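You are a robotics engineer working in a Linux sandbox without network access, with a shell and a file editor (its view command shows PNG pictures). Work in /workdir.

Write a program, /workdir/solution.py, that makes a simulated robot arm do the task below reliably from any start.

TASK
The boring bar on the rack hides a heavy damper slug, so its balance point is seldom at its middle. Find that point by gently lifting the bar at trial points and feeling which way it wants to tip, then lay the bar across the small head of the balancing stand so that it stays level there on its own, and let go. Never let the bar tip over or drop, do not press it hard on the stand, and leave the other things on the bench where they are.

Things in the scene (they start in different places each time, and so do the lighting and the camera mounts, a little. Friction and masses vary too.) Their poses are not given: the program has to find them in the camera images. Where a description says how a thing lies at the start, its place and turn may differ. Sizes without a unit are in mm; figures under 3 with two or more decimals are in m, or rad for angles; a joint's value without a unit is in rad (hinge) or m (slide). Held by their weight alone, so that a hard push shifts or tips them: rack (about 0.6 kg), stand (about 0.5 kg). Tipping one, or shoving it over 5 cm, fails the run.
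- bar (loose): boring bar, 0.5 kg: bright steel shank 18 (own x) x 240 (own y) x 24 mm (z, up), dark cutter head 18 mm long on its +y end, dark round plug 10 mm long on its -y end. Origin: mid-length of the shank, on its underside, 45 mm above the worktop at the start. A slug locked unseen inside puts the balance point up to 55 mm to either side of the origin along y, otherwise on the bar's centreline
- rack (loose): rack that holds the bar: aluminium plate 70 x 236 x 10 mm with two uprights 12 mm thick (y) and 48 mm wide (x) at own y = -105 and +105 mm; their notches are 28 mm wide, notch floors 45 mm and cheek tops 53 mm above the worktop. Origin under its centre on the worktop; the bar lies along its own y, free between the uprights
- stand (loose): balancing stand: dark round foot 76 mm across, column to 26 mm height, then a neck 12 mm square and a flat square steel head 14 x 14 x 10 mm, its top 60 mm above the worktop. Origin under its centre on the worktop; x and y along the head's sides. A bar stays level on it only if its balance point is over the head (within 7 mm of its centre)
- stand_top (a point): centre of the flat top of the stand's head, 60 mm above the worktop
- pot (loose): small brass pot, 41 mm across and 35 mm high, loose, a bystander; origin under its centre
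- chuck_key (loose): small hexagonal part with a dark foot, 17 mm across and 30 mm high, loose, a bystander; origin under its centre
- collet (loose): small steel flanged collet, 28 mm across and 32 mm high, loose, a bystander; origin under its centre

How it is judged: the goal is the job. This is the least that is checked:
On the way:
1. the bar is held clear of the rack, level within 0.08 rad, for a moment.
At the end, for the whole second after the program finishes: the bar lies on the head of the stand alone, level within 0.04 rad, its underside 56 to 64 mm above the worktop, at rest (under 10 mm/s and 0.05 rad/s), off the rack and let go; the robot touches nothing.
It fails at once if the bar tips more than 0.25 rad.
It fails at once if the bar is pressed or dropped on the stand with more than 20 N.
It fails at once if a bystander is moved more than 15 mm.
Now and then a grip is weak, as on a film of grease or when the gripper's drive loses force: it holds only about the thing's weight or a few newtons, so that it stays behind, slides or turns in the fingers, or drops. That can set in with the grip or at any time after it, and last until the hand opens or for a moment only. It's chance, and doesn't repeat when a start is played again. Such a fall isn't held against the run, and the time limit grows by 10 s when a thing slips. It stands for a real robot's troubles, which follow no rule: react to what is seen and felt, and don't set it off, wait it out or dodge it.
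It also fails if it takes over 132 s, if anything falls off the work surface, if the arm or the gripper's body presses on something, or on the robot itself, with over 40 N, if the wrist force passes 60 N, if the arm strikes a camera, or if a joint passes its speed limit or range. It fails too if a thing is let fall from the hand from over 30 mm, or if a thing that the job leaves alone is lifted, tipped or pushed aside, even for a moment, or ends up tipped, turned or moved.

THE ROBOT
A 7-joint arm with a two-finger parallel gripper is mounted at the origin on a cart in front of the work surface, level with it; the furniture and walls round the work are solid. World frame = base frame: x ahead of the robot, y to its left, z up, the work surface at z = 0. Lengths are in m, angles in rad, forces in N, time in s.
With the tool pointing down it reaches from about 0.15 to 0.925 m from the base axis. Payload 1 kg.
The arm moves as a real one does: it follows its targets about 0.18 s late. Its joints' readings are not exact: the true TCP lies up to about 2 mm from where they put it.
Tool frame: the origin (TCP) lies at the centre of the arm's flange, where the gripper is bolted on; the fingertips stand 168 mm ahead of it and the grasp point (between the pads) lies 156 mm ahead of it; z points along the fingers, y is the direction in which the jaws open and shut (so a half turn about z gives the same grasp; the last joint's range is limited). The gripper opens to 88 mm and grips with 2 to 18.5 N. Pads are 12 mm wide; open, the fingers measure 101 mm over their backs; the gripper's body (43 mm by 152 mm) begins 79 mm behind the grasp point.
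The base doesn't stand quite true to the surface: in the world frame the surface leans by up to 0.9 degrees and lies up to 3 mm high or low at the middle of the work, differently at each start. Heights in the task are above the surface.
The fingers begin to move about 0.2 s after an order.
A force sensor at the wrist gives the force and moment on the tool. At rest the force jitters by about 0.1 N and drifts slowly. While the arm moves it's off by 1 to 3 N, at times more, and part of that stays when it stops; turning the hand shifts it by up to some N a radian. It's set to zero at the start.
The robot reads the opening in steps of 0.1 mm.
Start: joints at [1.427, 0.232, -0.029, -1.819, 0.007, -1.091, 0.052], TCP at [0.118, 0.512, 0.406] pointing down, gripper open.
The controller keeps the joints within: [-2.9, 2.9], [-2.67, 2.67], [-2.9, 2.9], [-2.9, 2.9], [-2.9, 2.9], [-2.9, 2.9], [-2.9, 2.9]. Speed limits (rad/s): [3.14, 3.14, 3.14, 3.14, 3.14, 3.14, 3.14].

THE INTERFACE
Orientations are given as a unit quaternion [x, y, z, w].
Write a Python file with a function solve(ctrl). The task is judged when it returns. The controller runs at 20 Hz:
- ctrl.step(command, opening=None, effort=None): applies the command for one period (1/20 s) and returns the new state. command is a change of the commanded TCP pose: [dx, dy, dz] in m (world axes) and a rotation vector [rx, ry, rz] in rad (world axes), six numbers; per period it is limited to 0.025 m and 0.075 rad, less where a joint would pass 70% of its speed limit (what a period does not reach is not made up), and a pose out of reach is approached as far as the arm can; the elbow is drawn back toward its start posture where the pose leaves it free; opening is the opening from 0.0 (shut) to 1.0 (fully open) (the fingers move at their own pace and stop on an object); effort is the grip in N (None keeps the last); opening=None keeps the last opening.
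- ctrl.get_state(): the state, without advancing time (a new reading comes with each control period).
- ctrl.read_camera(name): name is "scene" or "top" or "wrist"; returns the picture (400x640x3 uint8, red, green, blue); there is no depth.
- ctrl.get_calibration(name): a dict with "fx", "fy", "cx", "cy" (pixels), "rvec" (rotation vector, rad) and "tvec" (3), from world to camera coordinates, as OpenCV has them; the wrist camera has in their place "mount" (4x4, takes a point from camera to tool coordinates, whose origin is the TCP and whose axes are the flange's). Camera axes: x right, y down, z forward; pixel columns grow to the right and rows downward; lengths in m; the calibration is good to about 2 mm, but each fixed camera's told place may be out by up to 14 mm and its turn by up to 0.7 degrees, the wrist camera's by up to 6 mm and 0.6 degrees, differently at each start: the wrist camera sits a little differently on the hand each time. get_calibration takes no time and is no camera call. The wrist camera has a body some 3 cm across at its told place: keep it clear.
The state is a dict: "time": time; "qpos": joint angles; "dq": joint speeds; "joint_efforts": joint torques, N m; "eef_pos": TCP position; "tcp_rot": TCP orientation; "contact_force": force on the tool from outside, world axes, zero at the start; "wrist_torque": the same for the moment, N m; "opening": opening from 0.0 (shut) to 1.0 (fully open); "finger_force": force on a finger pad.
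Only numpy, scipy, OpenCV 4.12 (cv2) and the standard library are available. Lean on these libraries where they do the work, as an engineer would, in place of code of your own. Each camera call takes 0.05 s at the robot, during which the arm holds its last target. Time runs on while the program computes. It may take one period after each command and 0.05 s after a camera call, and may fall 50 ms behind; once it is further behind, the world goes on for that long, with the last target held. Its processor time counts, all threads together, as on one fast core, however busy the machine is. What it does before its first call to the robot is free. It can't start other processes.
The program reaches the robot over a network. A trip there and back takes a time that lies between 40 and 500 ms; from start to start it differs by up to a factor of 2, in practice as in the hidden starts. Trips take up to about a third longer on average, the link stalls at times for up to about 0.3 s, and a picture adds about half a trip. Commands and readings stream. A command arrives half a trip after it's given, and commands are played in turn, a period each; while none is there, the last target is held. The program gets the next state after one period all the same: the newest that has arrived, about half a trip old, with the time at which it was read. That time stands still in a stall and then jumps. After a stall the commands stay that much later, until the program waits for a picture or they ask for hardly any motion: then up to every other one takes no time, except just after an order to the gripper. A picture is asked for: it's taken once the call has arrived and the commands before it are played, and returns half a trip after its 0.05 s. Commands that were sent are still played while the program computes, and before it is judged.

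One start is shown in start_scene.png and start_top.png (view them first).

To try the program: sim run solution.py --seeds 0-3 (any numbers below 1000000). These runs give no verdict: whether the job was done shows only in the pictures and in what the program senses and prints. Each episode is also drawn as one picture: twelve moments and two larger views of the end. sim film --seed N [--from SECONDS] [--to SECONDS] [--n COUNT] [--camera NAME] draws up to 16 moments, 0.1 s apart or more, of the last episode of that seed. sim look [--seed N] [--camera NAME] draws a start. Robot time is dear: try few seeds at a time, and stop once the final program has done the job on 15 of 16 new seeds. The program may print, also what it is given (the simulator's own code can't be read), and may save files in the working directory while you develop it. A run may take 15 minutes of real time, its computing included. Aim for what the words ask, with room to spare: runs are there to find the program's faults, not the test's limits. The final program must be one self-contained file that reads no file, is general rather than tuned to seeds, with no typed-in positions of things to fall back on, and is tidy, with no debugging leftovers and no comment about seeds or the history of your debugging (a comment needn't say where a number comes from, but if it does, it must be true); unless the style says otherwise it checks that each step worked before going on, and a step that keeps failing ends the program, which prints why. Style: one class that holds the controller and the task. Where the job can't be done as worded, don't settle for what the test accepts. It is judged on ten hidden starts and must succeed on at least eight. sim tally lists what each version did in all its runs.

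View /workdir/start_scene.png

View /workdir/start_top.png

```bash
cd /workdir; ls -la; sim --help; sim run --help; sim look --help; sim film --help; python3 -V; nproc
```

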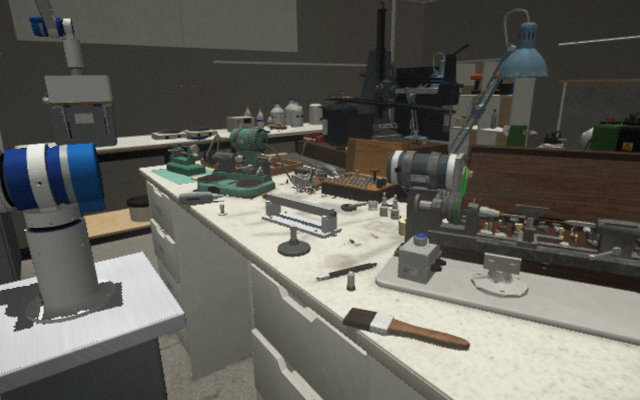

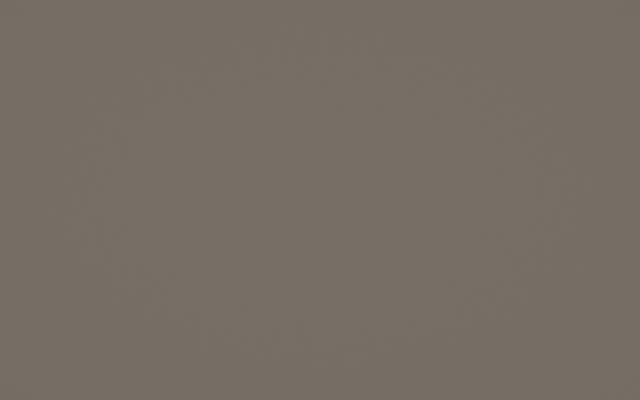

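```text
total 616
drwxr-xr-x  3 agent agent   4096 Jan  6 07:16 .
drwxr-xr-x 23 root  root    4096 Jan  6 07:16 ..
drwxr-xr-x  2 agent agent   4096 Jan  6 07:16 pics
-rw-r--r--  1 agent agent 413430 Jan  1  1970 start_scene.png
-rw-r--r--  1 agent agent 203141 Jan  1  1970 start_top.png
usage: sim [-h] {run,look,film,tally} ...

positional arguments:
  {run,look,film,tally}

options:
  -h, --help            show this help message and exit
usage: sim run [-h] [--seeds SEEDS] [--film] program

positional arguments:
  program

options:
  -h, --help     show this help message and exit
  --seeds SEEDS
  --film
usage: sim look [-h] [--seed SEED] [--camera CAMERA]

options:
  -h, --help       show this help message and exit
  --seed SEED
  --camera CAMERA
usage: sim film [-h] [--seed SEED] [--from START] [--to STOP] [--n N]
                [--camera CAMERA]

options:
  -h, --help       show this help message and exit
  --seed SEED
  --from START
  --to STOP
  --n N
  --camera CAMERA
Python 3.13.15
4
```

```bash
cd /workdir; for s in 1 2; do for c in scene top wrist; do sim look --seed $s --camera $c; done; done; ls pics
cat > p0.py <<'E'
import numpy as np, cv2
def solve(ctrl):
    for n in ("scene","top","wrist"):
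        print(n, ctrl.get_calibration(n))
    print(ctrl.get_state())
    for i in range(5):
        print(ctrl.step([0]*6))
E
sim run p0.py --seeds 1
```

```text
picture: /workdir/pics/look_1.png
picture: /workdir/pics/look_2.png
picture: /workdir/pics/look_3.png
picture: /workdir/pics/look_4.png
picture: /workdir/pics/look_5.png
picture: /workdir/pics/look_6.png
look_1.png
look_2.png
look_3.png
look_4.png
look_5.png
look_6.png
seed 1: ran (1.77 s)
  peaks (forces smoothed over 0.04 s; joint_speed as a share of its limit): {'wrist_N': 0.01, 'joint_speed': 0.0}
  printed:
    scene {'fx': 384.35455230842365, 'fy': 384.35455230842365, 'cx': 320.9255923485734, 'cy': 198.18453790889217, 'rvec': array([ 1.80471357, -0.58035654,  0.40676889]), 'tvec': array([-0.4575293 ,  0.17912835,  0.68651435])}
    top {'fx': 545.4109534379512, 'fy': 545.4109534379512, 'cx': 319.3646126971877, 'cy': 201.83714171379074, 'rvec': array([ 1.66715738, -2.05238982,  0.6676541 ]), 'tvec': array([0.16106588, 0.45071755, 1.49529942])}
    wrist {'fx': 386.52440835617523, 'fy': 386.52440835617523, 'cx': 319.87545458007713, 'cy': 196.49891326526358, 'mount': array([[ 7.96614551e-04, -9.61999229e-01, -2.73050999e-01,
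             7.15458729e-02],
           [ 9.99999210e-01,  5.00957377e-04,  1.15250745e-03,
             1.92004464e-02],
           [-9.71924368e-04, -2.73051701e-01,  9.61998869e-01,
             1.92006238e-02],
           [ 0.00000000e+00,  0.00000000e+00,  0.00000000e+00,
             1.00000000e+00]])}
    {'time': 0.0, 'qpos': array([ 1.42751768,  0.23217983, -0.02861048, -1.8194673 ,  0.00761135,
           -1.09099686,  0.05208523]), 'dq': array([-7.46032209e-04, -5.43229718e-05,  1.09923128e-03,  1.48020643e-04,
            2.67472401e-04,  9.02591130e-04,  8.35215907e-04]), 'joint_efforts': array([ -0.16665971, -10.86791977,  -0.41799287,   6.66198597,
            -0.20577416,   0.04128048,   0.0284318 ]), 'eef_pos': array([0.11797587, 0.51165986, 0.40561452]), 'tcp_rot': array([ 7.82556405e-01,  6.22579506e-01, -4.10262240e-04,  2.51905289e-04]), 'contact_force': array([0., 0., 0.]), 'wrist_torque': array([ 0.00445557, -0.01019413,  0.00301604]), 'finger_force': 0.0, 'opening': 1.0006695415342715}
    {'time': 0.0, 'qpos': array([ 1.42751768,  0.23217983, -0.02861048, -1.8194673 ,  0.00761135,
           -1.09099686,  0.05208523]), 'dq': array([-7.46032209e-04, -5.43229718e-05,  1.09923128e-03,  1.48020643e-04,
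            2.67472401e-04,  9.02591130e-04,  8.35215907e-04]), 'joint_efforts': array([ -0.16665971, -10.86791977,  -0.41799287,   6.66198597,
            -0.20577416,   0.04128048,   0.0284318 ]), 'eef_pos': array([0.11797587, 0.51165986, 0.40561452]), 'tcp_rot': array([ 7.82556405e-01,  6.22579506e-01, -4.10262240e-04,  2.51905289e-04]), 'contact_force': array([0., 0., 0.]), 'wrist_torque': array([ 0.00445557, -0.01019413,  0.00301604]), 'finger_force': 0.0, 'opening': 1.0006695415342715}
    {'time': 0.0, 'qpos': array([ 1.42751768,  0.23217983, -0.02861048, -1.8194673 ,  0.00761135,
           -1.09099686,  0.05208523]), 'dq': array([-7.46032209e-04, -5.43229718e-05,  1.09923128e-03,  1.48020643e-04,
            2.67472401e-04,  9.02591130e-04,  8.35215907e-04]), 'joint_efforts': array([ -0.16665971, -10.86791977,  -0.41799287,   6.66198597,
            -0.20577416,   0.04128048,   0.0284318 ]), 'eef_pos': array([0.11797587, 0.51165986, 0.40561452]), 'tcp_rot': array([ 7.82556405e-01,  6.22579506e-01, -4.10262240e-04,  2.51905289e-04]), 'contact_force': array([0., 0., 0.]), 'wrist_torque': array([ 0.00445557, -0.01019413,  0.00301604]), 'finger_force': 0.0, 'opening': 1.0006695415342715}
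    {'time': 0.0, 'qpos': array([ 1.42751768,  0.23217983, -0.02861048, -1.8194673 ,  0.00761135,
           -1.09099686,  0.05208523]), 'dq': array([-7.46032209e-04, -5.43229718e-05,  1.09923128e-03,  1.48020643e-04,
            2.67472401e-04,  9.02591130e-04,  8.35215907e-04]), 'joint_efforts': array([ -0.16665971, -10.86791977,  -0.41799287,   6.66198597,
            -0.20577416,   0.04128048,   0.0284318 ]), 'eef_pos': array([0.11797587, 0.51165986, 0.40561452]), 'tcp_rot': array([ 7.82556405e-01,  6.22579506e-01, -4.10262240e-04,  2.51905289e-04]), 'contact_force': array([0., 0., 0.]), 'wrist_torque': array([ 0.00445557, -0.01019413,  0.00301604]), 'finger_force': 0.0, 'opening': 1.0006695415342715}
    {'time': 0.0, 'qpos': array([ 1.42751768,  0.23217983, -0.02861048, -1.8194673 ,  0.00761135,
           -1.09099686,  0.05208523]), 'dq': array([-7.46032209e-04, -5.43229718e-05,  1.09923128e-03,  1.48020643e-04,
            2.67472401e-04,  9.02591130e-04,  8.35215907e-04]), 'joint_efforts': array([ -0.16665971, -10.86791977,  -0.41799287,   6.66198597,
            -0.20577416,   0.04128048,   0.0284318 ]), 'eef_pos': array([0.11797587, 0.51165986, 0.40561452]), 'tcp_rot': array([ 7.82556405e-01,  6.22579506e-01, -4.10262240e-04,  2.51905289e-04]), 'contact_force': array([0., 0., 0.]), 'wrist_torque': array([ 0.00445557, -0.01019413,  0.00301604]), 'finger_force': 0.0, 'opening': 1.0006695415342715}
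    {'time': 0.0333, 'qpos': array([ 1.42754429,  0.23220049, -0.02862167, -1.81947046,  0.00759781,
           -1.09097224,  0.05207162]), 'dq': array([-3.41528854e-04, -3.51974311e-04,  1.77249976e-04, -3.40532644e-04,
            4.56769593e-05, -3.46001761e-04,  4.59249365e-04]), 'joint_efforts': array([ -0.13505391, -10.88555327,  -0.42782708,   6.62629945,
            -0.22231717,   0.04668417,   0.01545811]), 'eef_pos': array([0.11796958, 0.51166651, 0.40560313]), 'tcp_rot': array([ 7.82545336e-01,  6.22593421e-01, -4.04876609e-04,  2.57315658e-04]), 'contact_force': array([-0.01871332, -0.02590878,  0.05516665]), 'wrist_torque': array([-0.01011658, -0.00748753,  0.00487363]), 'finger_force': 0.0, 'opening': 1.0006695415342715}
seed 1 drawn, picture: /workdir/pics/film_1_1.png
1 run
```

```bash
cd /workdir; python3 -c "
import cv2,numpy as np
I=[cv2.imread(f'pics/look_{i}.png') for i in range(1,7)]
print([i.shape for i in I])
cv2.imwrite('m.png',np.vstack([np.hstack(I[:3]),np.hstack(I[3:])]))"
```

View /workdir/m.png

View /workdir/pics/film_1_1.png

```text
[(400, 640, 3), (400, 640, 3), (400, 640, 3), (400, 640, 3), (400, 640, 3), (400, 640, 3)]
```

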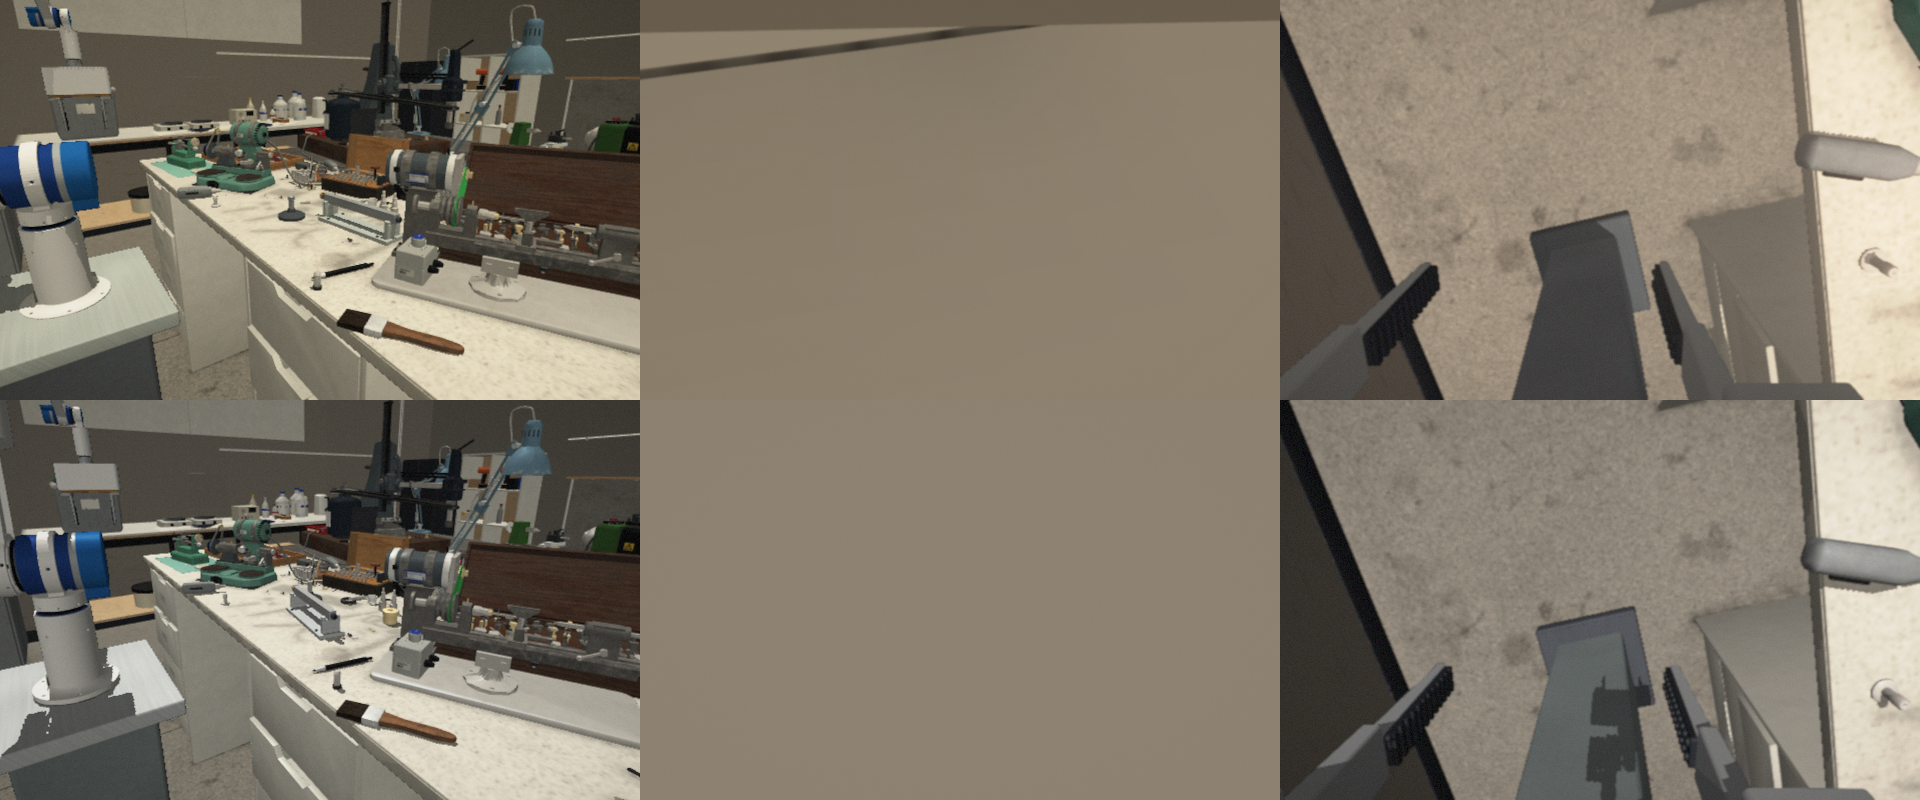

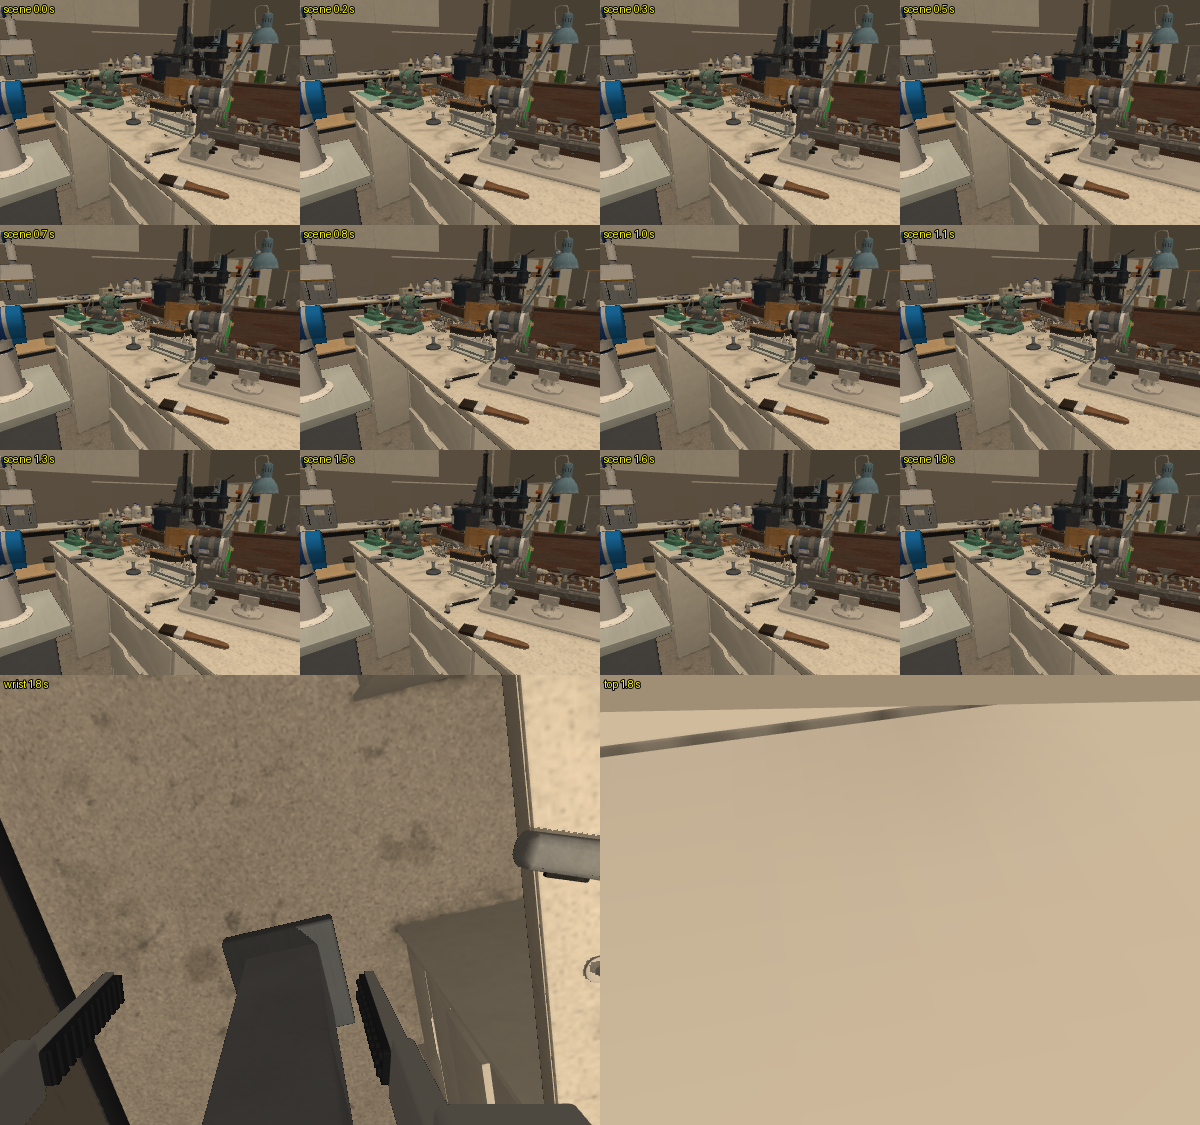

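```bash
cd /workdir; for s in 3 4 5 6 7 8; do sim look --seed $s --camera scene; done; python3 -c "
import cv2,numpy as np
I=[cv2.resize(cv2.imread(f'pics/look_{i}.png')[130:330,150:470],None,fx=2,fy=2,interpolation=cv2.INTER_CUBIC) for i in [1,4,7,8,9,10,11,12]]
I.append(cv2.resize(cv2.imread('start_scene.png')[130:330,150:470],None,fx=2,fy=2))
cv2.imwrite('m.png',np.vstack([np.hstack(I[:3]),np.hstack(I[3:6]),np.hstack(I[6:])]))
K=np.array([[384.35,0,320.9],[0,384.35,198.2],[0,0,1]])
R=cv2.Rodrigues(np.array([ 1.80471357, -0.58035654,  0.40676889]))[0];t=np.array([-0.4575293 ,  0.17912835,  0.68651435])
print(-R.T@t)
c=-R.T@t
for p in [(291,216),(325,222),(398,240),(215,205),(317,287),(390,275),(420,250),(235,190),(350,195),(190,192)]:
  d=R.T@np.linalg.inv(K)@np.array([*p,1]); print(p,c-d*c[2]/d[2])
R=cv2.Rodrigues(np.array([ 1.66715738, -2.05238982,  0.6676541 ]))[0];t=np.array([0.16106588, 0.45071755, 1.49529942]);print(-R.T@t)
"
```

View /workdir/m.png

```text
picture: /workdir/pics/look_7.png
picture: /workdir/pics/look_8.png
picture: /workdir/pics/look_9.png
picture: /workdir/pics/look_10.png
picture: /workdir/pics/look_11.png
picture: /workdir/pics/look_12.png
[ 0.03317763 -0.75785045  0.37051844]
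(291, 216) [5.43653702e-01 1.24195736e-01 5.55111512e-17]
(325, 222) [0.59248863 0.02838152 0.        ]
(398, 240) [ 0.66129094 -0.17271323  0.        ]
(215, 205) [0.40729346 0.35128833 0.        ]
(317, 287) [ 0.3851728  -0.23513436  0.        ]
(390, 275) [ 0.52566795 -0.28275726  0.        ]
(420, 250) [ 0.66015236 -0.24090118  0.        ]
(235, 190) [0.52330706 0.4701012  0.        ]
(350, 195) [0.80221457 0.17962743 0.        ]
(190, 192) [0.38934974 0.54279176 0.        ]
[-0.49687107  0.24103998  1.46970329]
```

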